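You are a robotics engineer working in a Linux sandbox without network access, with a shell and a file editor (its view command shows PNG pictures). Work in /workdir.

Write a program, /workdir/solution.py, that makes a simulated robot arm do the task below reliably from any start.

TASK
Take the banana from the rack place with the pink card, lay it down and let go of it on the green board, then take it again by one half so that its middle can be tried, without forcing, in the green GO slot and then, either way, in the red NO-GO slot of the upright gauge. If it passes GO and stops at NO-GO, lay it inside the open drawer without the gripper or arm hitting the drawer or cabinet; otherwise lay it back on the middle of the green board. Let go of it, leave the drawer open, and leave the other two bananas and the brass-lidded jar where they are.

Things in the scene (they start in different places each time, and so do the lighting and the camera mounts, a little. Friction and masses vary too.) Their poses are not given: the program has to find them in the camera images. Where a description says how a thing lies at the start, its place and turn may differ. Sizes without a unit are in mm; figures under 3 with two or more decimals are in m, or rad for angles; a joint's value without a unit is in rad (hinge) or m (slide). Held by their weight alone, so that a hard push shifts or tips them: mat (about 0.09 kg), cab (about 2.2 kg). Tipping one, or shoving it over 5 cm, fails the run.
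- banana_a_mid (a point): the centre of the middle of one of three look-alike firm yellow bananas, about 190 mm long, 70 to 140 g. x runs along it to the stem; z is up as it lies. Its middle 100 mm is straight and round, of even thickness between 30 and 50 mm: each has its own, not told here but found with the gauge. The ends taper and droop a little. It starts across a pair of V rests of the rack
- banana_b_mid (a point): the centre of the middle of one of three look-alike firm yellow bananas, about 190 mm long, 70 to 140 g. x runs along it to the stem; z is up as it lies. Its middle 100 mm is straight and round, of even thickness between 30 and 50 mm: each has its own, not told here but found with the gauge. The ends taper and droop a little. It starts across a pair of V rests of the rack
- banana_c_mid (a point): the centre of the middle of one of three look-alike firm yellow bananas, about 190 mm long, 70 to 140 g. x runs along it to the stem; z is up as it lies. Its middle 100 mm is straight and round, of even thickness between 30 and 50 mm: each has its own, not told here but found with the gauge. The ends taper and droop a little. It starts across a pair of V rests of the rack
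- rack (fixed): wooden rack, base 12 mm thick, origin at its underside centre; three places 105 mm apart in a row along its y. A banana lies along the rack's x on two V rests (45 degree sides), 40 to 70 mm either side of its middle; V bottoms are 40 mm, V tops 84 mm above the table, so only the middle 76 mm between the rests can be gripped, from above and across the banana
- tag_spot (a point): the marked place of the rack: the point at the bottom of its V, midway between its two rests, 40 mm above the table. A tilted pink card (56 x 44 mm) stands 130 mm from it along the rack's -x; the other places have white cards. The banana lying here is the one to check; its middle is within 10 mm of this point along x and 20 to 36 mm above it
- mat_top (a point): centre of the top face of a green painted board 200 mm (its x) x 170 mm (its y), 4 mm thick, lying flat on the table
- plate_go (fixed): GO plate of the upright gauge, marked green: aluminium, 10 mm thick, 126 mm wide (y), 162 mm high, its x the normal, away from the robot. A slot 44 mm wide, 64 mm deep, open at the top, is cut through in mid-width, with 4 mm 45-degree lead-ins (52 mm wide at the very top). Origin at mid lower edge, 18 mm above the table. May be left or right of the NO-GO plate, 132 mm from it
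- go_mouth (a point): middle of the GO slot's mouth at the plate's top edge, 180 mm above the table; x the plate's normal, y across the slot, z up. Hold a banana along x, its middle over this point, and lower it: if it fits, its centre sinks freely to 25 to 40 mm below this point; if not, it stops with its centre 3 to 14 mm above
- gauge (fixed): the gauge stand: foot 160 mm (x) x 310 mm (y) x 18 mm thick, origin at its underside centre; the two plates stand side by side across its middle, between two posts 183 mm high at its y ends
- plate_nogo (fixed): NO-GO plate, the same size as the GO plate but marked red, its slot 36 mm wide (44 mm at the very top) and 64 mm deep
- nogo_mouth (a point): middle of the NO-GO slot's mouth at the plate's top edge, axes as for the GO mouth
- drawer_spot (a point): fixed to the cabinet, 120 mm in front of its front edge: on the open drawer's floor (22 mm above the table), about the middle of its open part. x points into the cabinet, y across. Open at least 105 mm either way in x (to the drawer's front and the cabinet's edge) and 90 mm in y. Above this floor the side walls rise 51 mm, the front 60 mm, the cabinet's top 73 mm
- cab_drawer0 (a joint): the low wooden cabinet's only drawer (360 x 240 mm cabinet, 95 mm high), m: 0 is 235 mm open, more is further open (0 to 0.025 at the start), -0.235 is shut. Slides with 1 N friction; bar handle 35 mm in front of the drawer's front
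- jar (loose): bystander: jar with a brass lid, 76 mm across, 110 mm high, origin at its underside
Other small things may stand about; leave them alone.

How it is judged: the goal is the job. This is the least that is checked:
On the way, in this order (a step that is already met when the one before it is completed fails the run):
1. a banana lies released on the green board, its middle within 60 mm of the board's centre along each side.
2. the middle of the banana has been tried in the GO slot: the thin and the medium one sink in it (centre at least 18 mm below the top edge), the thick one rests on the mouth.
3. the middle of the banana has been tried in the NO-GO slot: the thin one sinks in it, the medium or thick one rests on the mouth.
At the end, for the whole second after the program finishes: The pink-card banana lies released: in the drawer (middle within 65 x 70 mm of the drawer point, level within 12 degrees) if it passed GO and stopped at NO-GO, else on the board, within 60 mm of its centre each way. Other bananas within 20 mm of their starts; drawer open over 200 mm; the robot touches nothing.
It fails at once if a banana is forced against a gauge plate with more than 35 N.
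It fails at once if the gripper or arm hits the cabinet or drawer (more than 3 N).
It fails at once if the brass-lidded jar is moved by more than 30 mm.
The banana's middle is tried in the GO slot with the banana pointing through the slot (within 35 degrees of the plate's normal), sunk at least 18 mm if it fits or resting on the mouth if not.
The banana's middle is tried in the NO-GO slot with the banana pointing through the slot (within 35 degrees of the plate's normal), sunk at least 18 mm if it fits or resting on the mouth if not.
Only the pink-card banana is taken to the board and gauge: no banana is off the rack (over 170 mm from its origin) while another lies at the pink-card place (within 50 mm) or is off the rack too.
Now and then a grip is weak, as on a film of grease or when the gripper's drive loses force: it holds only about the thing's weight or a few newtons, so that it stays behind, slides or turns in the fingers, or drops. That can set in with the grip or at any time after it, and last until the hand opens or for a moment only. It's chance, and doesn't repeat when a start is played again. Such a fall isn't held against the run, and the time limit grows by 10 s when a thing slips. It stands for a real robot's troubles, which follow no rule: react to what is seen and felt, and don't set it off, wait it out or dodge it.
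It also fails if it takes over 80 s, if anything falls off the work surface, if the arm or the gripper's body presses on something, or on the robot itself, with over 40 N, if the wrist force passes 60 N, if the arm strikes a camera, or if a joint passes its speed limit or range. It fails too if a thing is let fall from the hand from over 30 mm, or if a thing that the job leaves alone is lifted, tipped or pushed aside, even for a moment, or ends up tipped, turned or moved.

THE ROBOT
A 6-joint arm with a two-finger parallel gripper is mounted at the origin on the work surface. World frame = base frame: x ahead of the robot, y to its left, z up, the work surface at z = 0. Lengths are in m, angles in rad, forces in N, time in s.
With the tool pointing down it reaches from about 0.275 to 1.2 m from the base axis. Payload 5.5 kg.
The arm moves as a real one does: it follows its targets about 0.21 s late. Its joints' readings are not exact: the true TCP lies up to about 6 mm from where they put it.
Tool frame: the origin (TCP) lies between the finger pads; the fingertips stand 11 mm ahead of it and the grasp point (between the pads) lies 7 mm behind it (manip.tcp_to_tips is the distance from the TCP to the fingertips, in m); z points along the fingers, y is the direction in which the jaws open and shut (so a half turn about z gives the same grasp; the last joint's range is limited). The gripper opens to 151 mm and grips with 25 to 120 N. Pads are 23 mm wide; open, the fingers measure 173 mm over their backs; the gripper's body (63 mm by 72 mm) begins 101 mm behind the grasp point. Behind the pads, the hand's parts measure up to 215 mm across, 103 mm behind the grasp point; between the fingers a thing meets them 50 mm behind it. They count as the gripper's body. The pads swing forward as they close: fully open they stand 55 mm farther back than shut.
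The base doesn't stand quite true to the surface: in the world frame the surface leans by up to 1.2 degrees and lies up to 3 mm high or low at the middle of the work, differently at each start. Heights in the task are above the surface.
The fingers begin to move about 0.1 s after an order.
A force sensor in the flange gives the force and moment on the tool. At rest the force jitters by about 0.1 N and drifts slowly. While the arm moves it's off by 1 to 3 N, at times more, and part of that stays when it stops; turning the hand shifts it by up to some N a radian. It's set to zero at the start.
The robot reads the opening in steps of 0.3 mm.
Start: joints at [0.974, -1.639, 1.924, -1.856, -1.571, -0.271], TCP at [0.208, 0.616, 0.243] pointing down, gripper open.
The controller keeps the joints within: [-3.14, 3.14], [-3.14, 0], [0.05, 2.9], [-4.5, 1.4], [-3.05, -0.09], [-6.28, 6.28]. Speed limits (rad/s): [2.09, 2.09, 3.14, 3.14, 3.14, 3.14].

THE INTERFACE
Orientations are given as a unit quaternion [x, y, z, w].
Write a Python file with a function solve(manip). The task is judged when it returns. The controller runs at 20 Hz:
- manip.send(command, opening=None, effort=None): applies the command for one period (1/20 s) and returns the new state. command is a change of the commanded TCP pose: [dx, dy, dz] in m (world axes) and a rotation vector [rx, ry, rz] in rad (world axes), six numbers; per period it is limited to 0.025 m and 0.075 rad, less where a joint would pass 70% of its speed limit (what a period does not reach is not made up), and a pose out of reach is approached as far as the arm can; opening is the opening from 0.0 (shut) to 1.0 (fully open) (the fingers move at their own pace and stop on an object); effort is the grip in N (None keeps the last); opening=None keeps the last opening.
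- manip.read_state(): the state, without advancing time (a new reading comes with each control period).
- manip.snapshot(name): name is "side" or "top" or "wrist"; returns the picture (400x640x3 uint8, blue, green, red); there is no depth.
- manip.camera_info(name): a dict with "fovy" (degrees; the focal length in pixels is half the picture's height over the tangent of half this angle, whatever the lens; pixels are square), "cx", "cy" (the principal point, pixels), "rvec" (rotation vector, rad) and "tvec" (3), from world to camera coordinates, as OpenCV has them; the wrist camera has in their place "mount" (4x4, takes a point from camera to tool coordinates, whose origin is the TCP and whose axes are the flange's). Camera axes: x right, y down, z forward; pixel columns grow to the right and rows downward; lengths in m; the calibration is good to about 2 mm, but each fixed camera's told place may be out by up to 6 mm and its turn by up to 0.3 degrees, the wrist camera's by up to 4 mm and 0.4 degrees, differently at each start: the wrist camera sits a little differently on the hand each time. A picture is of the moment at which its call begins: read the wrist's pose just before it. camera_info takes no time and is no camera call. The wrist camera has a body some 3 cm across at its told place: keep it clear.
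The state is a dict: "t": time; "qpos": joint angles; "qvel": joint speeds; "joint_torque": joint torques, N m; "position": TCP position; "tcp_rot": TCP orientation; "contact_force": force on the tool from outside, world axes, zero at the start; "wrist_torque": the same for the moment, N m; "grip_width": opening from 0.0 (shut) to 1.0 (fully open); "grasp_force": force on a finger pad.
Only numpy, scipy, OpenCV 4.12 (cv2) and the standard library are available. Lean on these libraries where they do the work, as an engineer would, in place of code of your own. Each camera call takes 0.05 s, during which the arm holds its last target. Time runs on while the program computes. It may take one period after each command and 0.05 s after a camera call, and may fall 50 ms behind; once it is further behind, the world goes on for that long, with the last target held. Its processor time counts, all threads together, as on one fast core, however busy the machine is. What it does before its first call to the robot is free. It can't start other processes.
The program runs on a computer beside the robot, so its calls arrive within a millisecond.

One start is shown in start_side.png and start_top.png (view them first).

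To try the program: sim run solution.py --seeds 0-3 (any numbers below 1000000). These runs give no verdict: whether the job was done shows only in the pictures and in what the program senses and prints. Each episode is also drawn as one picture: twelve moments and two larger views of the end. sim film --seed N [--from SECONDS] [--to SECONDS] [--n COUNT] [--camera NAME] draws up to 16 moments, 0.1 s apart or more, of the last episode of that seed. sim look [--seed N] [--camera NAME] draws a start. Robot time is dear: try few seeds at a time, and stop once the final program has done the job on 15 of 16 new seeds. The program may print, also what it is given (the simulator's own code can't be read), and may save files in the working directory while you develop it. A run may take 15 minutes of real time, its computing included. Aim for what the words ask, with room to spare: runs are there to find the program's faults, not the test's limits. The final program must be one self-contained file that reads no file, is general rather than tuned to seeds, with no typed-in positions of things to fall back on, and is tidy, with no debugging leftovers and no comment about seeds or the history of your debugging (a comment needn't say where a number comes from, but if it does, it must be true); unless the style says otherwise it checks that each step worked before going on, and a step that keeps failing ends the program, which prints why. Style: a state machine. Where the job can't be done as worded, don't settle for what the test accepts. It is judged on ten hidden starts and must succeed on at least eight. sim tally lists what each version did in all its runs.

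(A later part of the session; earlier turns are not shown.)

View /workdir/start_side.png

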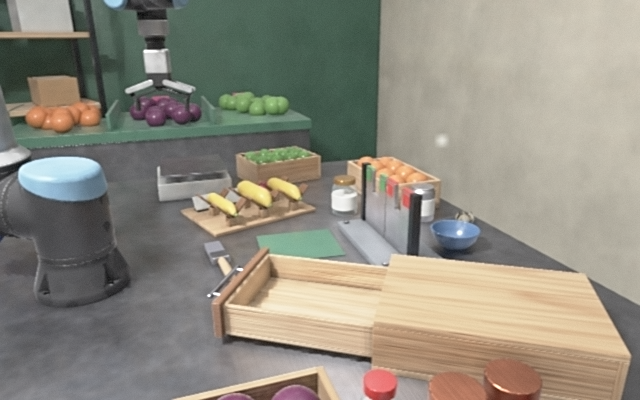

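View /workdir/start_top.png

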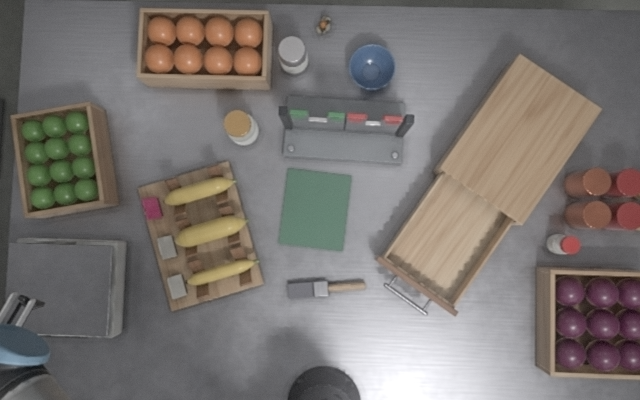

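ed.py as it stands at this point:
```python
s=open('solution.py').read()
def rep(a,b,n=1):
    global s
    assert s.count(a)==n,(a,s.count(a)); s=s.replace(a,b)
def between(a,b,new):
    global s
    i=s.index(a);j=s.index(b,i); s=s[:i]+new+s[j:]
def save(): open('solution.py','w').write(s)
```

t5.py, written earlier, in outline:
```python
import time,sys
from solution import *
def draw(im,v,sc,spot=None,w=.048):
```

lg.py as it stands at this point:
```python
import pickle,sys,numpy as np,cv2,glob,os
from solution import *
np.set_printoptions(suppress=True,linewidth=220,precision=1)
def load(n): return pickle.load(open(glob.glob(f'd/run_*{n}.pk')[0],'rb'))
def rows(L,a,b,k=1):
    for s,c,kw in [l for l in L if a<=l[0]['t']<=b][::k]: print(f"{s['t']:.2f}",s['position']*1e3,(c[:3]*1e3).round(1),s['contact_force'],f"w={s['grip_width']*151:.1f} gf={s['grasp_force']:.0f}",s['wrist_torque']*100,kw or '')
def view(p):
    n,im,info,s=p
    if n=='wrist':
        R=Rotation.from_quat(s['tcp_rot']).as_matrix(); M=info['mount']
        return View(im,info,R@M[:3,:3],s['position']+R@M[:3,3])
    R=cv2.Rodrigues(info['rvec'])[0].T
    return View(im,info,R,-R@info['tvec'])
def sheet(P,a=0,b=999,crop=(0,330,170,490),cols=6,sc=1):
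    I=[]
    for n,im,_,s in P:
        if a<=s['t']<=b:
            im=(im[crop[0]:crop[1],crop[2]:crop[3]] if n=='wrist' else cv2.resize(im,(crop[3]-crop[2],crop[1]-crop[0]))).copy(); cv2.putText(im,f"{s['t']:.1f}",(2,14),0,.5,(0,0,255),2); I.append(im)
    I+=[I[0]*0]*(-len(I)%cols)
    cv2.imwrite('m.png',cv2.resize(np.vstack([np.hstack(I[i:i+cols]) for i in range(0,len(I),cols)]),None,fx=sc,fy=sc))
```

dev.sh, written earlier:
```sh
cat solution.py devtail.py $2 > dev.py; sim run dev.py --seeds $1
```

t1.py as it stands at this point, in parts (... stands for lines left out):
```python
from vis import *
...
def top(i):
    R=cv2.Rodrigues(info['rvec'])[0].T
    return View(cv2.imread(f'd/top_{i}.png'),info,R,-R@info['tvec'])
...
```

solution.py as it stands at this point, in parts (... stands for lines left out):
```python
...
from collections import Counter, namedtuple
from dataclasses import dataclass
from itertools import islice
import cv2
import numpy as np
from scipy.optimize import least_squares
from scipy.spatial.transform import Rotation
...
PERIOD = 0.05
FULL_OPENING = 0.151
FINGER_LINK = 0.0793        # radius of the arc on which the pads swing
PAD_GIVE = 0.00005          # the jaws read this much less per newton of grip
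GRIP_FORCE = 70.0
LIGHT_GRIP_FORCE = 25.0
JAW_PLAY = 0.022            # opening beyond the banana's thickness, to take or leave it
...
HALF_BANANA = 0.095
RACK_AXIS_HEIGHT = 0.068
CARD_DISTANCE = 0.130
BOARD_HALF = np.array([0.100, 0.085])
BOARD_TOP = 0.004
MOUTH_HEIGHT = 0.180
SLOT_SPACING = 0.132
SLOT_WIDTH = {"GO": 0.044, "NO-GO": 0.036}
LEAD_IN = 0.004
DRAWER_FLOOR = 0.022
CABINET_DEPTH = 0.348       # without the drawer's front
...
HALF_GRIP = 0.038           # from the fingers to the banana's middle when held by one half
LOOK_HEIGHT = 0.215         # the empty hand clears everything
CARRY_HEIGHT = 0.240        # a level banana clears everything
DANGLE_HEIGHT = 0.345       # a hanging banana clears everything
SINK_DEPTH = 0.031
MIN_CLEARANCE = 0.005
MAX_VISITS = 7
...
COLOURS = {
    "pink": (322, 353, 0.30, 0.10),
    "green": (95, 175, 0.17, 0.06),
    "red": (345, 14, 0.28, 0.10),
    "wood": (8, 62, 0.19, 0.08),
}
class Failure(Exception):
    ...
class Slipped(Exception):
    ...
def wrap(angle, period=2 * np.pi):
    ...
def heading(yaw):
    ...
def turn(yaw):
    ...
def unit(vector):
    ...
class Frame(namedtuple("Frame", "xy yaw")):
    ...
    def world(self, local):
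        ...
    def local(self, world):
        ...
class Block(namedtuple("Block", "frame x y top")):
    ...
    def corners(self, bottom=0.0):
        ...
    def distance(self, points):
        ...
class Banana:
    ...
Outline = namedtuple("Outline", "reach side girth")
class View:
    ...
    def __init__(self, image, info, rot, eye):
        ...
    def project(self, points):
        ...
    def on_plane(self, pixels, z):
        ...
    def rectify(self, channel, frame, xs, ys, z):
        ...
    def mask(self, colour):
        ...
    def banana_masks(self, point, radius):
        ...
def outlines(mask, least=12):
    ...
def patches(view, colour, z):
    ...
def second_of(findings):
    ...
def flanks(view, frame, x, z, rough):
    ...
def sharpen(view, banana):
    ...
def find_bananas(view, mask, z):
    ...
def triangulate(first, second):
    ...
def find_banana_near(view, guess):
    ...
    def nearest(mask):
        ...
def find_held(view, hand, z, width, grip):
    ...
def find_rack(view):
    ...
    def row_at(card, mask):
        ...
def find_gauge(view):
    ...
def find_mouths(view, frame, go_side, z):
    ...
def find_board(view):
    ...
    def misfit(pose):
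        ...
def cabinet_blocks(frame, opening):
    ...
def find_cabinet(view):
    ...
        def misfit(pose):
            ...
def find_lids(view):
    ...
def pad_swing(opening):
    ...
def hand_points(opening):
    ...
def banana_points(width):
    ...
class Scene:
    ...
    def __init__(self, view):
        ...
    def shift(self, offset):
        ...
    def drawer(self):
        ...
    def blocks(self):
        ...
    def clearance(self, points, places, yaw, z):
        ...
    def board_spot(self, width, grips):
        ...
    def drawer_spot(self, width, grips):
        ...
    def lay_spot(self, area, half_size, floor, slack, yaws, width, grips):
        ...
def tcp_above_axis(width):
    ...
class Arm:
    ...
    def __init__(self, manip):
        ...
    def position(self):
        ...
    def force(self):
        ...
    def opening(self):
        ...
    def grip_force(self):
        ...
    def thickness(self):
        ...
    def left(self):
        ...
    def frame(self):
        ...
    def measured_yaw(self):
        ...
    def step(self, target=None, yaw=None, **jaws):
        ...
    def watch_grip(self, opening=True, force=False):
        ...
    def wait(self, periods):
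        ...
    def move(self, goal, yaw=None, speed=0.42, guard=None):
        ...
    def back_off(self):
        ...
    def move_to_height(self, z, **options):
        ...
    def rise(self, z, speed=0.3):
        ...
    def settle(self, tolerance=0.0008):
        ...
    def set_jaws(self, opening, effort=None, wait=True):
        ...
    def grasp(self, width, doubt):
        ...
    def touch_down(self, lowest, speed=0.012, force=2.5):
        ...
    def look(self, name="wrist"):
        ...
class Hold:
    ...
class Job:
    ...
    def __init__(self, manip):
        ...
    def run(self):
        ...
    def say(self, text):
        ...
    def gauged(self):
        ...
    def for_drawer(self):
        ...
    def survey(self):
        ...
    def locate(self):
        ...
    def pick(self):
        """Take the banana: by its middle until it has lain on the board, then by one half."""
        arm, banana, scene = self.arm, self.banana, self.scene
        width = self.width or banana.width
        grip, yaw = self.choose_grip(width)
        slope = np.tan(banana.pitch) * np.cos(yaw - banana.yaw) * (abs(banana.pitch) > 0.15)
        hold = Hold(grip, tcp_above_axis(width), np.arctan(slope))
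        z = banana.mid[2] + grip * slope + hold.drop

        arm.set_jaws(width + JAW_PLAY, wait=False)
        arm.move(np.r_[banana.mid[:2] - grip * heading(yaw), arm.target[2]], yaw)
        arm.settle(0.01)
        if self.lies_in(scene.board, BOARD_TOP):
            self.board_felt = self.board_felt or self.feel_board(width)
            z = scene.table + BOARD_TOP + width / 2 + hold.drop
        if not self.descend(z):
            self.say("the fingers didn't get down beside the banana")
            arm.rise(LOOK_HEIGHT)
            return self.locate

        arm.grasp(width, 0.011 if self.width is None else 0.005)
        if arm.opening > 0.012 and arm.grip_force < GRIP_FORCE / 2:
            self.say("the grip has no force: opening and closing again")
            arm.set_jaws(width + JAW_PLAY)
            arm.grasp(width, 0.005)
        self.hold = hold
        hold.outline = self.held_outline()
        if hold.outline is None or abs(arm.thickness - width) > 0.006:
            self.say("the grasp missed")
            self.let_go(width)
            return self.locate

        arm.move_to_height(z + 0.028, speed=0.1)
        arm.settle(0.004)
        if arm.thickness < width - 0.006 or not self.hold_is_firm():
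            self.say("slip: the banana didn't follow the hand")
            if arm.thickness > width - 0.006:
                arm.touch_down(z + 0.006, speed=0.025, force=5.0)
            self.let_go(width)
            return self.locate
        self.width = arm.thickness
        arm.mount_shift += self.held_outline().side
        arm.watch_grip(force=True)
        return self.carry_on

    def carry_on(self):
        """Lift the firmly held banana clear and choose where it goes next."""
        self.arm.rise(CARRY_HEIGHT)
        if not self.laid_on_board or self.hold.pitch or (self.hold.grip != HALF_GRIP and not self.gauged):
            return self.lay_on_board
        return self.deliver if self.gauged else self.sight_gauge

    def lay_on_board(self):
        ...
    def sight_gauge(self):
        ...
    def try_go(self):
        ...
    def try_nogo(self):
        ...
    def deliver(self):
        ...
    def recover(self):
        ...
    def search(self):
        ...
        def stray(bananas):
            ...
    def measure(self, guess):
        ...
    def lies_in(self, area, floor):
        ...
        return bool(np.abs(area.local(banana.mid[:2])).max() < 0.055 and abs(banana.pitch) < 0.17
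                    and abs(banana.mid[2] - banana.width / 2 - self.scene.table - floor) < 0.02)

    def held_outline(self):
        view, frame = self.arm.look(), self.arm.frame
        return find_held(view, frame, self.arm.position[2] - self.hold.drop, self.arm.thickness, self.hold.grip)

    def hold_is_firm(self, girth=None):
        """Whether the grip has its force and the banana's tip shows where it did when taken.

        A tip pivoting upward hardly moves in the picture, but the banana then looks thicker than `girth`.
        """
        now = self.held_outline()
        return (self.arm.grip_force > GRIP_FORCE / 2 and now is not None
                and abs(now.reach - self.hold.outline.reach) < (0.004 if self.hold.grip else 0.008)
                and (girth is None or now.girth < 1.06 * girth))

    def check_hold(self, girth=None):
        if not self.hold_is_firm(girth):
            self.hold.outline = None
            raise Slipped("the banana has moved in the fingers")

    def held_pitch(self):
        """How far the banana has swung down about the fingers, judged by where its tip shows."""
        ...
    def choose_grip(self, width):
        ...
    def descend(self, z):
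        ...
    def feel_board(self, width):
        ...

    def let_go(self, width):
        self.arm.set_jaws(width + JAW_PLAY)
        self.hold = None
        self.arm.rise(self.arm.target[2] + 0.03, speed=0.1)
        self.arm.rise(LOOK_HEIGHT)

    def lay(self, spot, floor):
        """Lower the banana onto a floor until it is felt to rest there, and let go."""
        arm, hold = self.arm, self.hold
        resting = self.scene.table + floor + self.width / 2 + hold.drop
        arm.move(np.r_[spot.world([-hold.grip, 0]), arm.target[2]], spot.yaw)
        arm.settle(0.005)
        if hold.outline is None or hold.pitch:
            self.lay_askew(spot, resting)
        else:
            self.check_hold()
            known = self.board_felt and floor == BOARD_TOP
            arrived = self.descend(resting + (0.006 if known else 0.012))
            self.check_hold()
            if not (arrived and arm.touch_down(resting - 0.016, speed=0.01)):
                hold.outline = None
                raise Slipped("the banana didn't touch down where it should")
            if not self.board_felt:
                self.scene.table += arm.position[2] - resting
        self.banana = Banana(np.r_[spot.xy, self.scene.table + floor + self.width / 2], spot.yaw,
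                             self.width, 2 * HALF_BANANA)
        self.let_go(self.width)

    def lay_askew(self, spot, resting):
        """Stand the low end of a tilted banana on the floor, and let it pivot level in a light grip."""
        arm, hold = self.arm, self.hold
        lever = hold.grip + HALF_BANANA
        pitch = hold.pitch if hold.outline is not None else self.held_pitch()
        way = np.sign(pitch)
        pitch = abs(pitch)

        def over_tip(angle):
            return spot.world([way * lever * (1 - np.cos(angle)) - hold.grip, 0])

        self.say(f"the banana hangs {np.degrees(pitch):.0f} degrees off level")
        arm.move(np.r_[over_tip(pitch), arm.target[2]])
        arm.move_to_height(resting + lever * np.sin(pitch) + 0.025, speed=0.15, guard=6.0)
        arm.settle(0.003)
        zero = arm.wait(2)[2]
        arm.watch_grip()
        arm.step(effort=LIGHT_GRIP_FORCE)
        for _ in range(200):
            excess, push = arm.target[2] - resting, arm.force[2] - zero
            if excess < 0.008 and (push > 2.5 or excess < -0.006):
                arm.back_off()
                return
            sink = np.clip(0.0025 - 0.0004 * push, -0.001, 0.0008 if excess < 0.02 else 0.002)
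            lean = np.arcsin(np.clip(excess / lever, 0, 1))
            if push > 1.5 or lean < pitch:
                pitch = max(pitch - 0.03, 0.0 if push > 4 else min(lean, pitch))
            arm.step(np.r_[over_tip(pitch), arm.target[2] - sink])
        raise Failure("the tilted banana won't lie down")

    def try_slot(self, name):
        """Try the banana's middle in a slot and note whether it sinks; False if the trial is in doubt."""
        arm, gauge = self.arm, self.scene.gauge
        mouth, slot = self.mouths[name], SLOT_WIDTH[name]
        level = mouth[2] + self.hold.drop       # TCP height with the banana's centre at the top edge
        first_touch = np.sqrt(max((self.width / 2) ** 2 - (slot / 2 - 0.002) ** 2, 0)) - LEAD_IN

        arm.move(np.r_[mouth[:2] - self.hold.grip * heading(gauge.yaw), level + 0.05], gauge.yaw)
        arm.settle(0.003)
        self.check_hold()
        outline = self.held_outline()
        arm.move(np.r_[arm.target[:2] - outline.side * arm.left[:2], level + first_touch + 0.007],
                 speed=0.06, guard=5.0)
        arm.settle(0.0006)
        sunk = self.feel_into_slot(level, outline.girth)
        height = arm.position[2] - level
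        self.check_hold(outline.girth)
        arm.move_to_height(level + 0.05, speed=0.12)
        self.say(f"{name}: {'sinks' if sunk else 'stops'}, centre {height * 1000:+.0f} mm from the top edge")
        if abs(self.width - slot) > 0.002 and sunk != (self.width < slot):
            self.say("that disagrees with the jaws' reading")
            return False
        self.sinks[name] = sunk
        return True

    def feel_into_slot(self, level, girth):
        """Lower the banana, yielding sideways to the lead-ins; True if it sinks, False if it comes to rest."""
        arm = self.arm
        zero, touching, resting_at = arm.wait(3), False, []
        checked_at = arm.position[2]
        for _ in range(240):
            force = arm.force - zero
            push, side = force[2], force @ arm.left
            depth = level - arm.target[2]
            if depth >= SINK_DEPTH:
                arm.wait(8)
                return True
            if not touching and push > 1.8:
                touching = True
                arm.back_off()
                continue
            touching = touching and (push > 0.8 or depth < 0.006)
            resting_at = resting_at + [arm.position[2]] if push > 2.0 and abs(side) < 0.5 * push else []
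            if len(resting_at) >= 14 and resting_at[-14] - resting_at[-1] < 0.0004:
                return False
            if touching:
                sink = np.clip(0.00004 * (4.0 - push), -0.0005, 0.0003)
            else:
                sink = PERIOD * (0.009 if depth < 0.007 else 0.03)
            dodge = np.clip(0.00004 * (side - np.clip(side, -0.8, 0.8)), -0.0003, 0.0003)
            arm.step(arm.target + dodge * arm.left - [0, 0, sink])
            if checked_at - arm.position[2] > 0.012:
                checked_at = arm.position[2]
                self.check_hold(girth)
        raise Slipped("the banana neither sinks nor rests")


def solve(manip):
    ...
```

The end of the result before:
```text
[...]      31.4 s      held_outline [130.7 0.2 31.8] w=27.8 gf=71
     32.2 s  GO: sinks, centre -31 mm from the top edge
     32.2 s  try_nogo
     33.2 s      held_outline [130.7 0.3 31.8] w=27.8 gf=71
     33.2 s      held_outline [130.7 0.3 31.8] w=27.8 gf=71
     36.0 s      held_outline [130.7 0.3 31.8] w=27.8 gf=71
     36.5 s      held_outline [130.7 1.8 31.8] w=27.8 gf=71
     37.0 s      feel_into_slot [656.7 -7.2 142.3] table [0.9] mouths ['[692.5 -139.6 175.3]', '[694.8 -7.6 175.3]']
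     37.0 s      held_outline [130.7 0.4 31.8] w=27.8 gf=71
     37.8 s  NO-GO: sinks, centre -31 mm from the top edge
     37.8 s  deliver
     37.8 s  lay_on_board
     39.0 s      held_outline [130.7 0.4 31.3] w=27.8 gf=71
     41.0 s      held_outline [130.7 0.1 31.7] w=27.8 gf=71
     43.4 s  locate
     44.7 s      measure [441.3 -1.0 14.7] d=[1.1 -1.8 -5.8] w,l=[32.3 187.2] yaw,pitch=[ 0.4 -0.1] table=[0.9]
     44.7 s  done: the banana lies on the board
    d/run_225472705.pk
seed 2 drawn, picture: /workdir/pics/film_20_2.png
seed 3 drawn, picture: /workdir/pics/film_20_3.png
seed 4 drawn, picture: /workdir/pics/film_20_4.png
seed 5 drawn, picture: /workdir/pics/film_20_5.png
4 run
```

```bash
cd /workdir; python3 - <<'E'
from ed import *
rep('''    def hold_is_firm(self, girth=None):''','''    def hold_is_firm(self, in_slot=False):''')
rep("but the banana then looks thicker than `girth`.","but the banana then looks thicker.")
rep("(girth is None or now.girth < 1.06 * girth)","not (in_slot and now.girth > 1.13 * self.width)")
rep("def check_hold(self, girth=None):\n        if not self.hold_is_firm(girth):","def check_hold(self, in_slot=False):\n        if not self.hold_is_firm(in_slot):")
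rep("self.feel_into_slot(level, outline.girth)","self.feel_into_slot(level)")
rep("self.check_hold(outline.girth)","self.check_hold(in_slot=True)")
rep("self.check_hold(girth)","self.check_hold(in_slot=True)")
rep("def feel_into_slot(self, level, girth):","def feel_into_slot(self, level):")
rep("        level = mouth[2] + self.hold.drop       # TCP height with the banana's centre at the top edge\n","        top_edge = (mouth[2] + self.scene.table + MOUTH_HEIGHT) / 2     # as seen, and as felt on the board\n        level = top_edge + self.hold.drop       # TCP height with the banana's centre at the top edge\n")
save()
E
python3 -c "
from t5 import *
for i in range(31):
    v=View(cv2.imread(f'd/top_{i}.png'),info,R,-R@info['tvec']); r=find_rack(v)
    print(i, r and ['thin','MEDIUM','thick'][sum(o.width<r[0].width for o in r[1])],end='; ')
from lg import *
L,P=load('508247'); print(); rows(L,8.7,10.2)"
```

```text
0 thin; 1 thick; 2 thin; 3 thick; 4 thin; 5 thin; 6 MEDIUM; 7 thick; 8 thin; 9 MEDIUM; 10 thick; 11 thin; 12 MEDIUM; 13 MEDIUM; 14 thin; 15 MEDIUM; 16 thin; 17 thin; 18 thick; 19 MEDIUM; 20 thin; 21 thin; 22 MEDIUM; 23 thick; 24 MEDIUM; 25 thin; 26 thin; 27 thick; 28 MEDIUM; 29 thin; 30 thin; 
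8.70 [370.  284.6  62.9] [0. 0. 0.] [-13.7  -4.2  20.3] w=28.4 gf=70 [-143.6  427.4    8.2] 
8.75 [370.  284.6  62.9] [0. 0. 0.] [-10.9  -3.3  15. ] w=28.4 gf=69 [-106.6  310.9    8.8] 
8.80 [370.  284.7  62.9] [0. 0. 0.] [-10.7  -3.3  14.8] w=28.4 gf=69 [-105.1  302.8    8.7] 
8.85 [370.  284.7  63. ] [0. 0. 0.] [-10.5  -3.2  14.6] w=28.4 gf=70 [-103.6  299.     8.9] 
8.95 [369.9 284.6  62.7] [0.  0.  2.3] [-2.6 -0.3 -2.1] w=30.5 gf=24 [-1.  -5.1 -1.8] 
9.00 [369.7 284.5  62.8] [0.  0.  4.7] [-2.6 -0.1 -1.7] w=31.4 gf=9 [ 2.8 -7.9 -0.3] 
9.05 [369.6 284.5  63.8] [0.  0.  4.7] [-2.1 -0.2 -1.7] w=31.4 gf=8 [ 12.7 -26.9   0.4] 
9.10 [369.6 284.5  65.8] [0.  0.  4.7] [-2.3  0.3 -1.3] w=31.4 gf=8 [ 10.1 -23.9  -0.9] 
9.15 [369.7 284.5  68.6] [0.  0.  4.7] [-2.1 -1.  -1.9] w=31.4 gf=7 [  7.  -17.2   1. ] 
9.20 [369.7 284.5  72. ] [0.  0.  4.7] [-2.6  0.2 -2.2] w=31.4 gf=7 [ 2.  -9.8  0.2] 
9.25 [369.7 284.6  75.9] [0.  0.  2.3] [-2.5  0.2 -1.3] w=31.4 gf=6 [-4.6  2.1 -0. ] 
9.30 [369.9 284.6  79.8] [0. 0. 0.] [-3.4 -0.9  1.3] w=30.8 gf=3 [-19.2  25.8  -0.5] 
9.35 [370.  284.6  83.2] [0. 0. 0.] [-4.5 -1.   5.4] w=28.1 gf=6 [-54.6  86.7  -0.9] 
9.40 [370.1 284.6  85.8] [0. 0. 0.] [-6.6 -2.1  8.6] w=25.1 gf=8 [-90.  143.7  -0.4] 
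9.45 [370.2 284.6  87.7] [0. 0. 0.] [-7.  -2.9 10.8] w=22.4 gf=8 [-103.6  169.6    0.3] 
9.50 [370.2 284.6  88.9] [0. 0. 0.] [-7.2 -3.2 11.2] w=20.3 gf=8 [-109.2  176.7    0.5] {'opening': np.float64(0.3599796687927387), 'effort': None}
9.55 [370.3 284.6  89.7] [0. 0. 0.] [-7.5 -3.1 12. ] w=18.7 gf=8 [-110.3  178.8    0.6] 
9.60 [370.1 284.6  90. ] [0. 0. 0.] [-3.2 -0.6 -0.1] w=25.1 gf=0 [-0.9 -0.9 -1.5] 
9.65 [369.9 284.6  90.1] [0. 0. 0.] [-3.1 -0.5  0.3] w=33.0 gf=0 [-1.9 -1.6 -2. ] 
9.70 [369.9 284.6  90.3] [0. 0. 0.] [-3.1 -0.3  0.3] w=40.8 gf=0 [-2.3 -2.  -1.5] 
9.75 [369.9 284.6  90.4] [0. 0. 0.] [-3.1 -0.3  0.5] w=49.0 gf=0 [-2.3 -1.6 -2.1] 
9.80 [369.9 284.6  90.4] [0. 0. 0.] [-3.  -0.3  0.2] w=54.1 gf=0 [-1.7 -3.  -1.7] 
9.85 [369.8 284.6  90.5] [0. 0. 0.] [-3.1 -0.3  0.1] w=54.4 gf=0 [-1.5 -3.9 -2.1] 
9.90 [369.8 284.6  90.5] [0. 0. 0.] [-3.1 -0.1  0. ] w=54.4 gf=0 [-2.1 -3.8 -1.3] 
9.95 [369.8 284.6  90.6] [0.  0.  2.5] [-3.1 -0.  -0.3] w=54.4 gf=0 [-1.3 -4.7 -1.8] 
10.00 [369.7 284.6  90.8] [0. 0. 5.] [-3.2 -0.2 -0.4] w=54.4 gf=0 [-1.8 -3.9 -1.7] 
10.05 [369.6 284.5  91.9] [0. 0. 5.] [-2.9 -0.1 -0.4] w=54.4 gf=0 [-2.  -3.  -1.9] 
10.10 [369.6 284.5  94. ] [0. 0. 5.] [-2.5 -0.5 -1.5] w=54.4 gf=0 [-1.6 -3.3 -1.6] 
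10.15 [369.6 284.5  97. ] [0. 0. 5.] [-3.2 -0.4 -1.3] w=54.4 gf=0 [-1.3 -4.7 -1.6] 
10.20 [369.7 284.5 100.7] [0. 0. 5.] [-3.1 -0.6 -0.5] w=54.4 gf=0 [-1.3 -3.3 -1. ]
```

```bash
cd /workdir; python3 - <<'E'
from ed import *
between("        arm.move_to_height(z + 0.028","    def carry_on",'''        thickness = arm.thickness
        try:
            arm.watch_grip(force=True)
            arm.move_to_height(z + 0.028, speed=0.1)
            arm.settle(0.004)
            self.check_hold()
        except Slipped as slip:
            self.say(f"slip on lifting: {slip}")
            arm.watch_grip(False)
            arm.back_off()
            if arm.thickness > thickness - 0.003:
                arm.touch_down(z + 0.005, speed=0.025, force=5.0)
            self.let_go(width)
            return self.locate
        self.width = thickness
        arm.mount_shift += hold.outline.side
        return self.carry_on

''')
save()
E
sh dev.sh 6,9,12 > o.txt; cat o.txt
```

```text
seed 6: ran (47.56 s, 0.06 s of it while the program computed)
  peaks (forces smoothed over 0.04 s; joint_speed as a share of its limit): {'wrist_N': 15.6, 'joint_speed': 0.51}
  printed:
      0.0 s  survey
      0.2 s  locate
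      3.5 s      measure [567.5 404.6 76.1] d=[10.5 3.6 8.1] w,l=[40.4 182.1] yaw,pitch=[-50.    1.8] table=[0.0]
      3.5 s  pick
      8.9 s      held_outline [93.6 -0.0 39.8] w=36.3 gf=70
      9.5 s      held_outline [93.6 0.3 40.1] w=36.3 gf=72
      9.5 s  carry_on
     10.3 s  lay_on_board
     11.9 s      held_outline [93.6 -0.1 40.1] w=36.3 gf=72
     13.9 s      held_outline [93.6 0.1 39.7] w=36.3 gf=72
     17.0 s  locate
     18.5 s      measure [494.4 -35.5 27.5] d=[1.5 -0.7 -4.4] w,l=[40.3 180.6] yaw,pitch=[-0.1  1.1] table=[8.0]
     18.5 s  pick
     24.4 s      held_outline [129.3 0.1 40.3] w=36.6 gf=70
     25.0 s      held_outline [129.3 0.1 40.4] w=36.6 gf=72
     25.0 s  carry_on
     25.9 s  sight_gauge
     27.2 s      held_outline [130.0 -0.2 40.1] w=36.6 gf=72
     27.2 s  try_go
     28.0 s      held_outline [129.3 -0.0 40.4] w=36.6 gf=72
     28.1 s      held_outline [129.3 0.1 40.5] w=36.6 gf=72
     30.9 s      held_outline [129.3 0.3 40.5] w=36.6 gf=72
     31.4 s      held_outline [129.3 0.6 40.5] w=36.6 gf=72
     32.0 s      feel_into_slot [666.9 32.7 149.2] table [4.8] mouths ['[704.9 34.8 184.0]', '[697.6 166.6 184.0]']
     32.0 s      held_outline [129.3 0.6 40.5] w=36.6 gf=72
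     32.8 s  GO: sinks, centre -31 mm from the top edge
     32.8 s  try_nogo
     33.8 s      held_outline [130.0 -0.0 40.3] w=36.6 gf=72
     33.8 s      held_outline [130.7 -0.0 40.3] w=36.6 gf=72
     36.6 s      held_outline [130.0 0.0 40.4] w=36.6 gf=72
     37.7 s      feel_into_slot [659.8 164.8 183.3] table [4.8] mouths ['[704.9 34.8 184.0]', '[697.6 166.6 184.0]']
     37.7 s      held_outline [130.0 0.0 40.4] w=36.6 gf=72
     38.2 s  NO-GO: stops, centre +3 mm from the top edge
     38.2 s  deliver
     39.9 s      held_outline [130.7 0.4 40.0] w=36.6 gf=72
     41.8 s      held_outline [131.4 0.6 39.2] w=36.6 gf=72
     44.9 s  locate
     46.2 s      measure [518.9 -303.1 45.8] d=[2.5 -1.7 -1.1] w,l=[40.6 187.5] yaw,pitch=[-34.3   4.3] table=[4.8]
     46.2 s  done: the banana lies in the drawer
    d/run_225621832.pk
seed 9: ran (46.52 s, 0.12 s of it while the program computed)
  peaks (forces smoothed over 0.04 s; joint_speed as a share of its limit): {'wrist_N': 18.4, 'joint_speed': 0.57}
  printed:
      0.0 s  survey
      0.2 s  locate
      3.6 s      measure [489.1 297.1 68.6] d=[-1.6 -1.6 0.6] w,l=[39.3 175.9] yaw,pitch=[-49.9   0.2] table=[0.0]
      3.6 s  pick
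      8.4 s      held_outline [92.2 -0.7 39.4] w=36.6 gf=70
      9.0 s      held_outline [92.2 -0.1 38.1] w=36.3 gf=72
      9.0 s  carry_on
      9.7 s  lay_on_board
     11.0 s      held_outline [91.5 -0.6 40.2] w=36.3 gf=72
     13.0 s      held_outline [90.8 -0.1 39.8] w=36.3 gf=72
     15.8 s  locate
     17.4 s      measure [460.9 27.5 22.5] d=[-0.7 -1.1 -4.6] w,l=[40.9 186.1] yaw,pitch=[-5.4  0.2] table=[3.1]
     17.4 s  pick
     23.0 s      held_outline [128.6 0.3 40.1] w=36.6 gf=70
     23.6 s      held_outline [129.3 0.4 40.0] w=36.6 gf=72
     23.6 s  carry_on
     24.5 s  sight_gauge
     25.8 s      held_outline [129.3 0.3 39.5] w=36.6 gf=72
     25.8 s  try_go
     26.6 s      held_outline [128.6 0.4 40.3] w=36.6 gf=72
     26.7 s      held_outline [128.6 0.4 40.3] w=36.6 gf=72
     29.5 s      held_outline [128.6 0.1 40.1] w=36.6 gf=72
     30.0 s      held_outline [128.6 -0.2 40.1] w=36.6 gf=72
     30.6 s      feel_into_slot [669.0 -78.5 146.5] table [2.5] mouths ['[706.9 -74.6 181.2]', '[694.7 56.8 181.2]']
     30.6 s      held_outline [128.6 1.0 40.3] w=36.6 gf=72
     31.4 s  GO: sinks, centre -31 mm from the top edge
     31.4 s  try_nogo
     32.4 s      held_outline [129.3 0.5 40.1] w=36.6 gf=72
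     32.4 s      held_outline [129.3 0.5 40.3] w=36.6 gf=72
     35.8 s      held_outline [129.3 0.0 40.2] w=36.6 gf=72
     37.0 s      feel_into_slot [657.0 53.9 179.8] table [2.5] mouths ['[706.9 -74.6 181.2]', '[694.7 56.8 181.2]']
     37.0 s      held_outline [129.3 0.0 40.2] w=36.6 gf=72
     37.6 s  NO-GO: stops, centre +2 mm from the top edge
     37.6 s  deliver
     39.1 s      held_outline [130.7 0.5 39.7] w=36.6 gf=72
     41.0 s      held_outline [130.7 -0.5 39.3] w=36.6 gf=72
     43.9 s  locate
     45.1 s      measure [567.9 -342.5 44.0] d=[0.6 -1.9 -0.5] w,l=[39.8 189.1] yaw,pitch=[-52.8  -1.3] table=[2.5]
     45.1 s  done: the banana lies in the drawer
    d/run_225633910.pk
seed 12: ran (48.93 s, 0.13 s of it while the program computed)
  peaks (forces smoothed over 0.04 s; joint_speed as a share of its limit): {'wrist_N': 20.81, 'joint_speed': 0.5}
  printed:
      0.0 s  survey
      0.2 s  locate
      3.7 s      measure [488.1 262.3 70.1] d=[5.6 -0.9 2.1] w,l=[40.2 175.2] yaw,pitch=[-56.6  -0.8] table=[0.0]
      3.7 s  pick
      9.3 s      held_outline [91.5 1.4 40.2] w=36.6 gf=69
      9.9 s      held_outline [91.5 -0.5 40.3] w=36.3 gf=72
      9.9 s  carry_on
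     10.6 s  lay_on_board
     12.1 s      held_outline [92.9 -0.3 40.6] w=36.3 gf=72
     14.1 s      held_outline [92.9 0.1 40.2] w=36.3 gf=72
     16.9 s  locate
     18.4 s      measure [489.5 -8.6 25.5] d=[-1.6 -1.1 -3.5] w,l=[41.1 186.7] yaw,pitch=[ 7.  -1.4] table=[4.9]
     18.4 s  pick
     24.4 s  the grip has no force: opening and closing again
     25.9 s      held_outline [131.4 0.0 40.7] w=36.6 gf=70
     26.5 s      held_outline [130.7 0.1 40.8] w=36.6 gf=72
     26.5 s  carry_on
     27.4 s  sight_gauge
     28.6 s      held_outline [131.4 -0.2 40.3] w=36.6 gf=72
     28.6 s  try_go
     29.4 s      held_outline [130.7 -0.2 40.2] w=36.6 gf=72
     29.5 s      held_outline [130.7 -0.4 40.0] w=36.6 gf=72
     32.3 s      held_outline [130.7 -0.2 40.2] w=36.6 gf=72
     32.8 s      held_outline [130.7 1.0 40.2] w=36.6 gf=72
     33.4 s      feel_into_slot [672.0 -115.6 149.4] table [2.5] mouths ['[709.9 -119.5 187.1]', '[722.1 11.9 187.1]']
     33.4 s      held_outline [130.7 -0.2 40.3] w=36.6 gf=72
     34.2 s  GO: sinks, centre -31 mm from the top edge
     34.2 s  try_nogo
     35.2 s      held_outline [131.4 -0.3 40.0] w=36.6 gf=72
     35.2 s      held_outline [131.4 -0.3 39.9] w=36.6 gf=72
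     39.6 s      feel_into_slot [684.5 16.5 186.2] table [2.5] mouths ['[709.9 -119.5 187.1]', '[722.1 11.9 187.1]']
     39.6 s      held_outline [131.4 -0.2 40.2] w=36.6 gf=72
     40.1 s  NO-GO: stops, centre +6 mm from the top edge
     40.1 s  deliver
     41.6 s      held_outline [132.8 0.1 40.4] w=36.6 gf=72
     43.5 s      held_outline [132.8 0.1 40.7] w=36.6 gf=72
     46.2 s  locate
     47.5 s      measure [467.0 -308.3 47.1] d=[3.1 -2.3 2.5] w,l=[40.7 188.2] yaw,pitch=[-34.7  -1.3] table=[2.5]
     47.5 s  done: the banana lies in the drawer
    d/run_225620630.pk
seed 6 drawn, picture: /workdir/pics/film_23_6.png
seed 9 drawn, picture: /workdir/pics/film_23_9.png
seed 12 drawn, picture: /workdir/pics/film_23_12.png
3 run
```

```bash
cd /workdir; python3 -c "
from lg import *
I=[]
for n in ('621832','633910','620630'):
    L,P=load(n); I.append(np.hstack([p[1][:330,110:560] for p in (P[-4],P[-3],P[-2],P[-1])]))
cv2.imwrite('m.png',np.vstack(I))
L,P=load('620630'); rows(L,37.8,39.7,2); rows(L,43.5,45.3,2)
L,P=load('633910'); print(); rows(L,35.3,37,2)"
```

View /workdir/m.png

```text
37.83 [684.3  15.9 187.7] [ 0.   0.  -0.1] [0.9 2.5 0.5] w=36.6 gf=72 [ 44.4 -23.5   6.9] 
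37.92 [684.3  16.  187.5] [ 0.   0.  -0.1] [0.2 2.8 1.3] w=36.6 gf=72 [45.7 -5.1  5.6] 
38.02 [684.3  16.  187.4] [ 0.   0.  -0.1] [-0.1  3.   1.8] w=36.6 gf=72 [57.   2.8  6.6] 
38.12 [684.4  16.  187.2] [ 0.   0.  -0.1] [-0.1  3.7  2.4] w=36.6 gf=71 [70.7  2.5  7.4] 
38.23 [684.4  16.  187.1] [ 0.  0. -0.] [-0.2  3.7  2.6] w=36.6 gf=72 [77.   3.1  8.2] 
38.33 [684.4  16.1 187. ] [ 0.  0. -0.] [0.2 3.8 2.6] w=36.6 gf=72 [80.5 -1.4 10. ] 
38.42 [684.4  16.1 186.9] [ 0.  0. -0.] [-0.2  3.8  2.6] w=36.6 gf=72 [79.4 -6.2 10.2] 
38.52 [684.4  16.1 186.9] [ 0.  0. -0.] [-0.2  3.7  2.6] w=36.6 gf=72 [75.8 -9.4  9.4] 
38.62 [684.5  16.2 186.8] [ 0.  0. -0.] [0.1 3.8 2.5] w=36.6 gf=72 [ 68.7 -12.2   9.3] 
38.73 [684.4  16.2 186.7] [ 0.  0. -0.] [0.2 3.6 2.1] w=36.6 gf=72 [ 64.8 -15.3   8.5] 
38.83 [684.4  16.3 186.6] [ 0.   0.  -0.1] [0.2 3.4 2.2] w=36.6 gf=72 [ 64.1 -16.7   9. ] 
38.92 [684.4  16.4 186.5] [ 0.  0. -0.] [-0.1  3.3  2.4] w=36.6 gf=72 [ 66.3 -17.6   9.9] 
39.02 [684.4  16.4 186.4] [ 0.  0. -0.] [0.  3.1 2.5] w=36.6 gf=72 [ 69.3 -16.5   8.6] 
39.12 [684.4  16.4 186.3] [ 0.  0. -0.] [0.  3.3 2.8] w=36.6 gf=72 [66.7 -9.8  9.2] 
39.23 [684.5  16.4 186.3] [ 0.  0. -0.] [-0.3  3.2  3. ] w=36.6 gf=72 [63.7 -4.1  8.6] 
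39.33 [684.4  16.5 186.2] [ 0.  0. -0.] [-0.4  2.9  3.6] w=36.6 gf=72 [58.5  3.5  7.6] 
39.42 [684.4  16.5 186.2] [0. 0. 0.] [-0.8  3.   3.5] w=36.6 gf=72 [55.2  8.7  7.3] 
39.52 [684.5  16.5 186.2] [ 0.  0. -0.] [-0.8  3.   3.7] w=36.6 gf=72 [53.9  7.6  8. ] 
39.67 [684.5  16.4 186.2] [0.  0.  2.8] [-0.3  2.9  3.4] w=36.6 gf=72 [49.3 -4.   7.6] 
43.58 [ 432.5 -284.4   52.9] [0. 0. 0.] [ 1.   1.3 -0.7] w=36.6 gf=72 [-11.4   5.2   3.7] 
43.67 [ 432.5 -284.4   52.5] [ 0.   0.  -0.5] [ 0.9  2.  -0.1] w=36.6 gf=72 [-10.5   5.    2.9] 
43.77 [ 432.5 -284.5   52.2] [ 0.   0.  -0.5] [ 0.9  2.  -0.1] w=36.6 gf=72 [-11.8   5.2   3.2] 
43.88 [ 432.5 -284.5   51.5] [ 0.   0.  -0.5] [ 0.7  1.7 -0.4] w=36.6 gf=72 [-11.3   3.4   4.3] 
43.98 [ 432.5 -284.4   50.6] [ 0.   0.  -0.5] [ 0.7  1.7 -0.6] w=36.6 gf=72 [-11.8   4.6   4. ] 
44.08 [ 432.5 -284.5   49.7] [ 0.   0.  -0.5] [ 0.7  1.5 -0.9] w=36.6 gf=72 [-11.7   6.9   3.2] 
44.17 [ 432.5 -284.5   48.7] [ 0.   0.  -0.5] [ 0.8  2.2 -0.8] w=36.6 gf=72 [-14.1   6.4   4.5] 
44.27 [ 432.5 -284.4   47.7] [ 0.   0.  -0.5] [ 0.6  1.7 -0.8] w=36.6 gf=72 [-13.2   5.6   4.7] 
44.38 [ 432.5 -284.5   46.7] [ 0.   0.  -0.5] [ 0.5  1.3 -0.8] w=36.6 gf=72 [-10.1   3.9   3.5] 
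44.48 [ 432.5 -284.5   45.8] [ 0.   0.  -0.5] [ 0.5  1.7 -0.4] w=36.6 gf=72 [-10.9   4.1   4.2] 
44.58 [ 432.5 -284.4   44.7] [ 0.   0.  -0.5] [0.6 1.8 0.3] w=36.6 gf=72 [-10.3   3.    4.1] 
44.67 [ 432.5 -284.5   43.7] [ 0.   0.  -0.5] [-0.   2.7  0.6] w=36.6 gf=72 [ 0.2 23.3  5.4] 
44.77 [ 433.  -284.9   43.3] [0. 0. 2.] [ 1.9  4.6 13. ] w=36.6 gf=72 [ 97.4 -32.3   6.9] 
44.88 [ 433.2 -285.    43.3] [0. 0. 0.] [3.1 2.8 6.7] w=36.6 gf=72 [ 32.8 -88.1   4.7] 
44.98 [ 432.6 -284.6   43.1] [0. 0. 0.] [ 0.6  2.  -0.1] w=50.8 gf=0 [-12.4   7.8   3.2] 
45.08 [ 432.6 -284.5   43.2] [0. 0. 0.] [ 1.1  2.  -0.2] w=62.0 gf=0 [-15.4   6.9   3.2] 
45.17 [ 432.6 -284.5   43.2] [0. 0. 0.] [ 1.1  1.9 -0.1] w=62.0 gf=0 [-14.    6.2   3.7] 
45.27 [ 432.5 -284.4   43.6] [0. 0. 5.] [ 0.7  2.2 -0.4] w=62.0 gf=0 [-15.1   4.9   4.5] 

35.32 [657.   53.2 181.2] [-0.   0.  -0.1] [-2.3 -0.7 -0.5] w=36.6 gf=71 [ 59.2 -13.5  13.3] 
35.42 [657.   53.2 181.3] [-0.   0.  -0.1] [-2.4 -1.3 -1. ] w=36.6 gf=71 [ 37.9 -18.9  11.1] 
35.52 [657.   53.3 181.2] [ 0.   0.  -0.1] [-2.7 -1.5 -0.3] w=36.6 gf=71 [28.3 -9.4 10. ] 
35.62 [657.   53.3 181.1] [-0.   0.  -0.1] [-2.7 -1.2  0. ] w=36.6 gf=71 [37.2 -0.8 10. ] 
35.72 [657.   53.4 180.9] [-0.   0.  -0.1] [-3.1 -0.9  0.8] w=36.6 gf=71 [51.1  5.1 11.7] 
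35.87 [657.   53.5 180.6] [-0.   0.  -0.1] [-3.6 -0.5  1. ] w=36.6 gf=72 [64.7  7.7 12.4] 
35.97 [657.   53.5 180.5] [-0.   0.1 -0.1] [-3.5 -0.   1.1] w=36.6 gf=72 [66.4  7.3 12.3] 
36.07 [657.   53.6 180.4] [-0.   0.  -0.1] [-3.  -0.4  1.1] w=36.6 gf=72 [65.3  1.6 11.9] 
36.17 [657.   53.6 180.2] [-0.   0.  -0.1] [-2.4 -0.3  1. ] w=36.6 gf=72 [58.8 -2.5 12.2] 
36.27 [657.   53.7 180.1] [-0.   0.  -0.1] [-2.6 -0.5  0.8] w=36.6 gf=72 [52.7 -4.2 11.5] 
36.37 [657.   53.8 180. ] [-0.   0.  -0.1] [-3.3 -0.9  1.8] w=36.6 gf=72 [36.1  6.9  9.3] 
36.47 [657.   53.8 179.9] [-0.  0. -0.] [-3.6 -1.6  2.3] w=36.6 gf=72 [23.5 17.   8.3] 
36.57 [657.   53.8 179.9] [-0.  0. -0.] [-3.9 -1.6  2.7] w=36.6 gf=72 [12.4 26.3  8.6] 
36.67 [657.   53.8 179.8] [0. 0. 0.] [-3.9 -1.8  2.8] w=36.6 gf=72 [ 6.8 29.4  6.8] 
36.77 [657.1  53.9 179.8] [0. 0. 0.] [-4.  -2.   3.1] w=36.6 gf=72 [ 3.  33.1  7.1] 
36.87 [657.   53.9 179.8] [0. 0. 0.] [-3.9 -2.1  3. ] w=36.6 gf=72 [ 1.1 31.1  6.5] 
36.97 [657.   53.9 179.8] [0. 0. 0.] [-3.8 -2.   2.6] w=36.6 gf=72 [-0.5 27.7  6.7]
```

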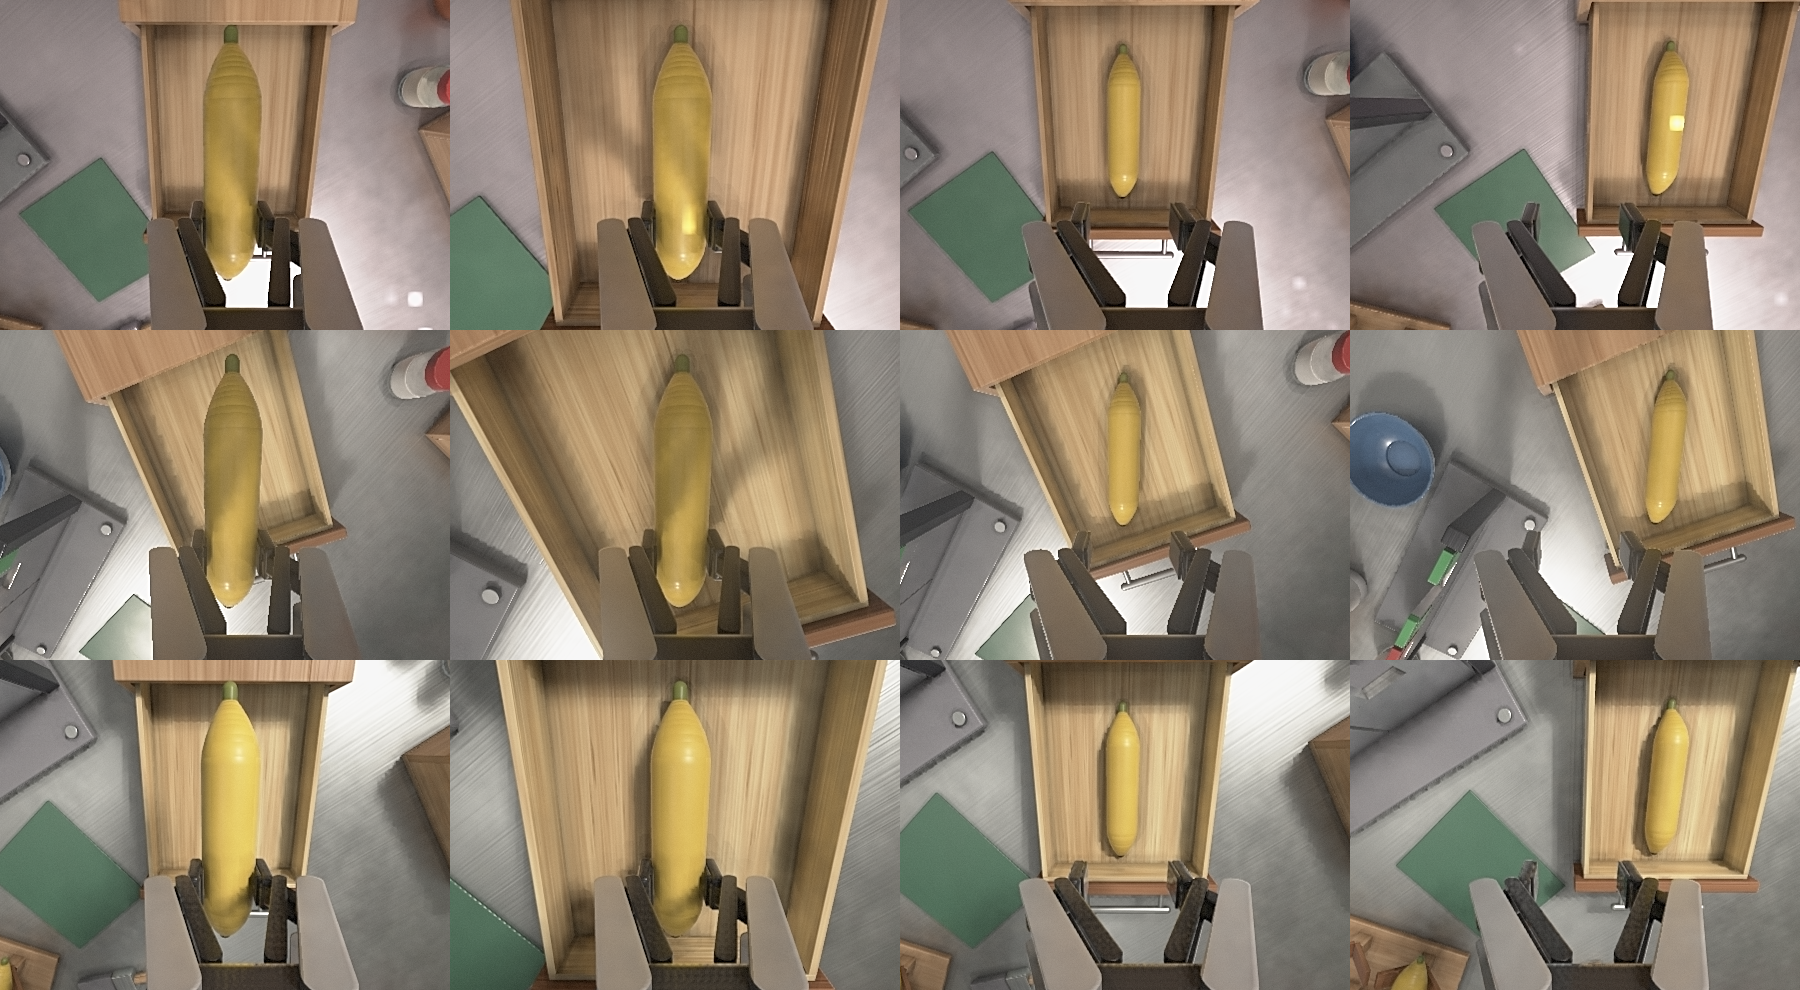

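```bash
cd /workdir; python3 - <<'E'
from ed import *
between("    def lay(self, spot, floor):","    def lay_askew",'''    def lay(self, spot, floor):
        """Lower the banana onto a floor until it is felt to rest there, and let go."""
        arm, hold = self.arm, self.hold
        resting = self.scene.table + floor + self.width / 2 + hold.drop
        arm.move(np.r_[spot.world([-hold.grip, 0]), arm.target[2]], spot.yaw)
        arm.settle(0.005)
        try:
            if hold.outline is None or hold.pitch:
                self.lay_askew(spot, resting)
            else:
                self.lay_level(resting, 0.006 if self.board_felt and floor == BOARD_TOP else 0.012)
        except Slipped as slip:
            if arm.position[2] > resting + 0.018:
                raise
            self.say(f"slip just above the floor: {slip}")
            arm.watch_grip(False)
            arm.back_off()
        self.banana = Banana(np.r_[spot.xy, self.scene.table + floor + self.width / 2], spot.yaw,
                             self.width, 2 * HALF_BANANA)
        self.let_go(self.width)

    def lay_level(self, resting, doubt):
        """Touch down at about the TCP height `resting`, going slowly for the last `doubt`."""
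        arm = self.arm
        self.check_hold()
        arrived = self.descend(resting + doubt)
        self.check_hold()
        if not (arrived and arm.touch_down(resting - 0.016, speed=0.01, force=2.0)):
            self.hold.outline = None
            raise Slipped("the banana didn't touch down where it should")
        if not self.board_felt:
            self.scene.table += arm.position[2] - resting

''')
save()
E
cat > inj.py <<'E'

_say = Job.say
def _say2(self, text):
    _say(self, text)
    if text == INJ['state'] and 't0' not in INJ:
        INJ['n'] = INJ.get('n', 0) + 1
        if INJ['n'] == INJ.get('nth', 1): INJ['t0'] = self.arm.state['t'] + INJ['after']
Job.say = _say2
def inject(s, c, k):
    st = s.m.read_state(); k = dict(k)
    if k.get('opening') is not None: INJ['last'] = k['opening']
    INJ['on'] = False
    if 't0' in INJ and not INJ.get('over') and st['t'] >= INJ['t0']:
        if 'w' not in INJ: INJ['w'] = st['grip_width'] * .151 + 5e-5 * st['grasp_force']; print('   >>> inject', round(st['t'], 2))
        if st['t'] > INJ['t0'] + INJ['dur'] or INJ['last'] * .151 > INJ['w'] + .004:
            INJ['over'] = True; k['opening'] = INJ['last']
        else: k['opening'] = (INJ['w'] + INJ['gap']) / .151; INJ['on'] = True
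    return k
def _fake(st):
    if INJ.get('on') and INJ.get('hide'): st = dict(st, grasp_force=71.0, grip_width=(INJ['w'] - .00355) / .151)
    return st
_send = _Spy.send
_Spy.send = lambda s, c, **k: _fake(_send(s, c, **k))
_Spy.read_state = lambda s: _fake(s.m.read_state())
E
cat > inj.sh <<'E'
# name seed dict
(cat solution.py devtail.py; echo "INJ = dict($3)"; cat inj.py) > dev_$1.py; sim run dev_$1.py --seeds $2 > o_$1.txt
E
sh inj.sh A 6 "state='sight_gauge',after=.5,dur=.35,gap=-.0002" &
sh inj.sh B 3 "state='try_go',after=2.5,dur=99,gap=-.0003,hide=1" &
sh inj.sh C 9 "state='lay_on_board',after=.9,dur=.4,gap=.004" &
wait; cat o_A.txt o_B.txt o_C.txt | cut -c1-170
```

```text
seed 6: ran (42.12 s, 0.07 s of it while the program computed)
  peaks (forces smoothed over 0.04 s; joint_speed as a share of its limit): {'wrist_N': 16.86, 'joint_speed': 0.51}
  printed:
      0.0 s  survey
      0.2 s  locate
      3.5 s      measure [567.4 404.6 75.9] d=[10.4 3.6 7.9] w,l=[40.4 182.2] yaw,pitch=[-50.    1.8] table=[0.0]
      3.5 s  pick
      9.0 s      held_outline [93.6 -0.0 39.9] w=36.3 gf=70
      9.6 s      held_outline [93.6 0.3 40.2] w=36.3 gf=72
      9.6 s  carry_on
     10.4 s  lay_on_board
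     12.0 s      held_outline [94.3 -0.0 40.2] w=36.3 gf=72
     14.0 s      held_outline [93.6 0.1 39.7] w=36.3 gf=72
     17.1 s  locate
     18.6 s      measure [494.3 -35.4 27.5] d=[1.4 -0.7 -4.2] w,l=[40.1 180.7] yaw,pitch=[-0.1  0.9] table=[7.8]
     18.6 s  pick
     24.5 s      held_outline [129.3 0.1 40.3] w=36.6 gf=70
     25.1 s      held_outline [129.3 0.1 40.4] w=36.6 gf=72
     25.1 s  carry_on
     26.0 s  sight_gauge
       >>> inject 26.47
     26.6 s  slip: the grip has lost its force
     26.6 s  recover
     26.8 s      held_outline [113.2 0.3 36.3] w=39.9 gf=1
     27.6 s  lay_on_board
     28.6 s      held_outline [111.8 0.7 36.1] w=36.3 gf=72
     28.6 s  the banana hangs 27 degrees off level
    Stopped: the tilted banana won't lie down
    d/run_225916707.pk
seed 6 drawn, picture: /workdir/pics/film_25_6.png
1 run
seed 3: ran (76.08 s, 0.08 s of it while the program computed)
  peaks (forces smoothed over 0.04 s; joint_speed as a share of its limit): {'wrist_N': 19.84, 'joint_speed': 0.61}
  printed:
      0.0 s  survey
      0.2 s  locate
      3.7 s      measure [451.6 330.7 74.3] d=[5.1 5.5 6.3] w,l=[48.5 181.0] yaw,pitch=[-59.9  -0.7] table=[0.0]
      3.7 s  pick
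      9.3 s      held_outline [94.3 0.8 48.7] w=45.1 gf=70
      9.9 s      held_outline [94.3 0.9 48.8] w=45.1 gf=72
      9.9 s  carry_on
     10.6 s  lay_on_board
     11.9 s      held_outline [95.0 0.2 47.8] w=45.1 gf=72
     13.9 s      held_outline [95.0 0.2 48.7] w=45.1 gf=72
     17.0 s  locate
     18.6 s      measure [476.3 30.9 23.0] d=[0.2 0.2 -4.9] w,l=[49.0 181.1] yaw,pitch=[-12.6  -2.5] table=[-0.4]
     18.6 s  pick
     24.5 s      held_outline [130.7 -0.1 49.0] w=45.1 gf=71
     25.1 s      held_outline [130.7 -0.0 49.0] w=45.1 gf=72
     25.1 s  carry_on
     26.0 s  sight_gauge
     27.1 s      held_outline [130.7 0.5 49.1] w=45.1 gf=72
     27.2 s  try_go
     28.0 s      held_outline [130.7 0.0 49.0] w=45.1 gf=72
     28.0 s      held_outline [130.7 0.0 48.2] w=45.1 gf=72
       >>> inject 29.68
     34.2 s      held_outline [134.2 -0.8 50.0] w=45.1 gf=71
     41.1 s      held_outline [134.2 -1.8 50.5] w=45.1 gf=71
     41.3 s  slip: the banana neither sinks nor rests
     41.3 s  recover
     41.5 s      held_outline [133.5 1.1 50.4] w=45.1 gf=71
     41.5 s  the banana still sits as it did
     41.5 s  carry_on
     42.0 s  sight_gauge
     42.8 s      held_outline None w=45.1 gf=71
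     42.8 s  slip: the banana has moved in the fingers
     42.8 s  recover
     43.8 s  lay_on_board
     44.7 s      held_outline None w=45.1 gf=71
     44.7 s  the banana hangs 90 degrees off level
     53.8 s  locate
     54.1 s      measure None
     54.1 s  search
     54.2 s  locate
     56.7 s      measure [815.8 -64.0 68.1] d=[-9.2 4.7 40.4] w,l=[49.4 206.1] yaw,pitch=[ 5.7 34.1] table=[-2.3]
     56.7 s  pick
     60.4 s      held_outline [81.7 1.2 44.4] w=45.1 gf=72
     61.0 s      held_outline [80.3 1.1 45.0] w=45.1 gf=72
     61.0 s  carry_on
     61.8 s  lay_on_board
     63.2 s  the banana hangs 34 degrees off level
    Stopped: the tilted banana won't lie down
    d/run_225979111.pk
seed 3 drawn, picture: /workdir/pics/film_24_3.png
1 run
seed 9: ran (15.92 s, 0.07 s of it while the program computed)
  peaks (forces smoothed over 0.04 s; joint_speed as a share of its limit): {'wrist_N': 18.39, 'joint_speed': 0.57}
  printed:
      0.0 s  survey
      0.2 s  locate
      3.5 s      measure [489.1 297.1 68.0] d=[-1.6 -1.6 -0.0] w,l=[39.3 176.1] yaw,pitch=[-49.9   0.4] table=[0.0]
      3.5 s  pick
      8.3 s      held_outline [92.2 -0.9 39.7] w=36.6 gf=70
      8.9 s      held_outline [92.2 -0.1 38.2] w=36.6 gf=72
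      8.9 s  carry_on
      9.7 s  lay_on_board
       >>> inject 10.57
     10.7 s  slip: the grip has lost its force
     10.7 s  recover
     10.9 s      held_outline [90.1 -1.1 44.7] w=44.2 gf=0
     10.9 s  lay_on_board
     11.0 s      held_outline [92.9 1.2 45.8] w=44.2 gf=0
     11.0 s  the banana hangs 11 degrees off level
     11.3 s  slip: the jaws have closed further
     11.3 s  recover
     12.5 s  search
     12.5 s  locate
     14.6 s      measure [481.4 -153.0 31.0] d=[-5.6 -7.8 0.9] w,l=[39.0 196.5] yaw,pitch=[  6.  -11.6] table=[0.2]
     14.6 s  pick
    Stopped: the banana lies where the hand has no room to take it
    d/run_225877019.pk
seed 9 drawn, picture: /workdir/pics/film_26_9.png
1 run
```

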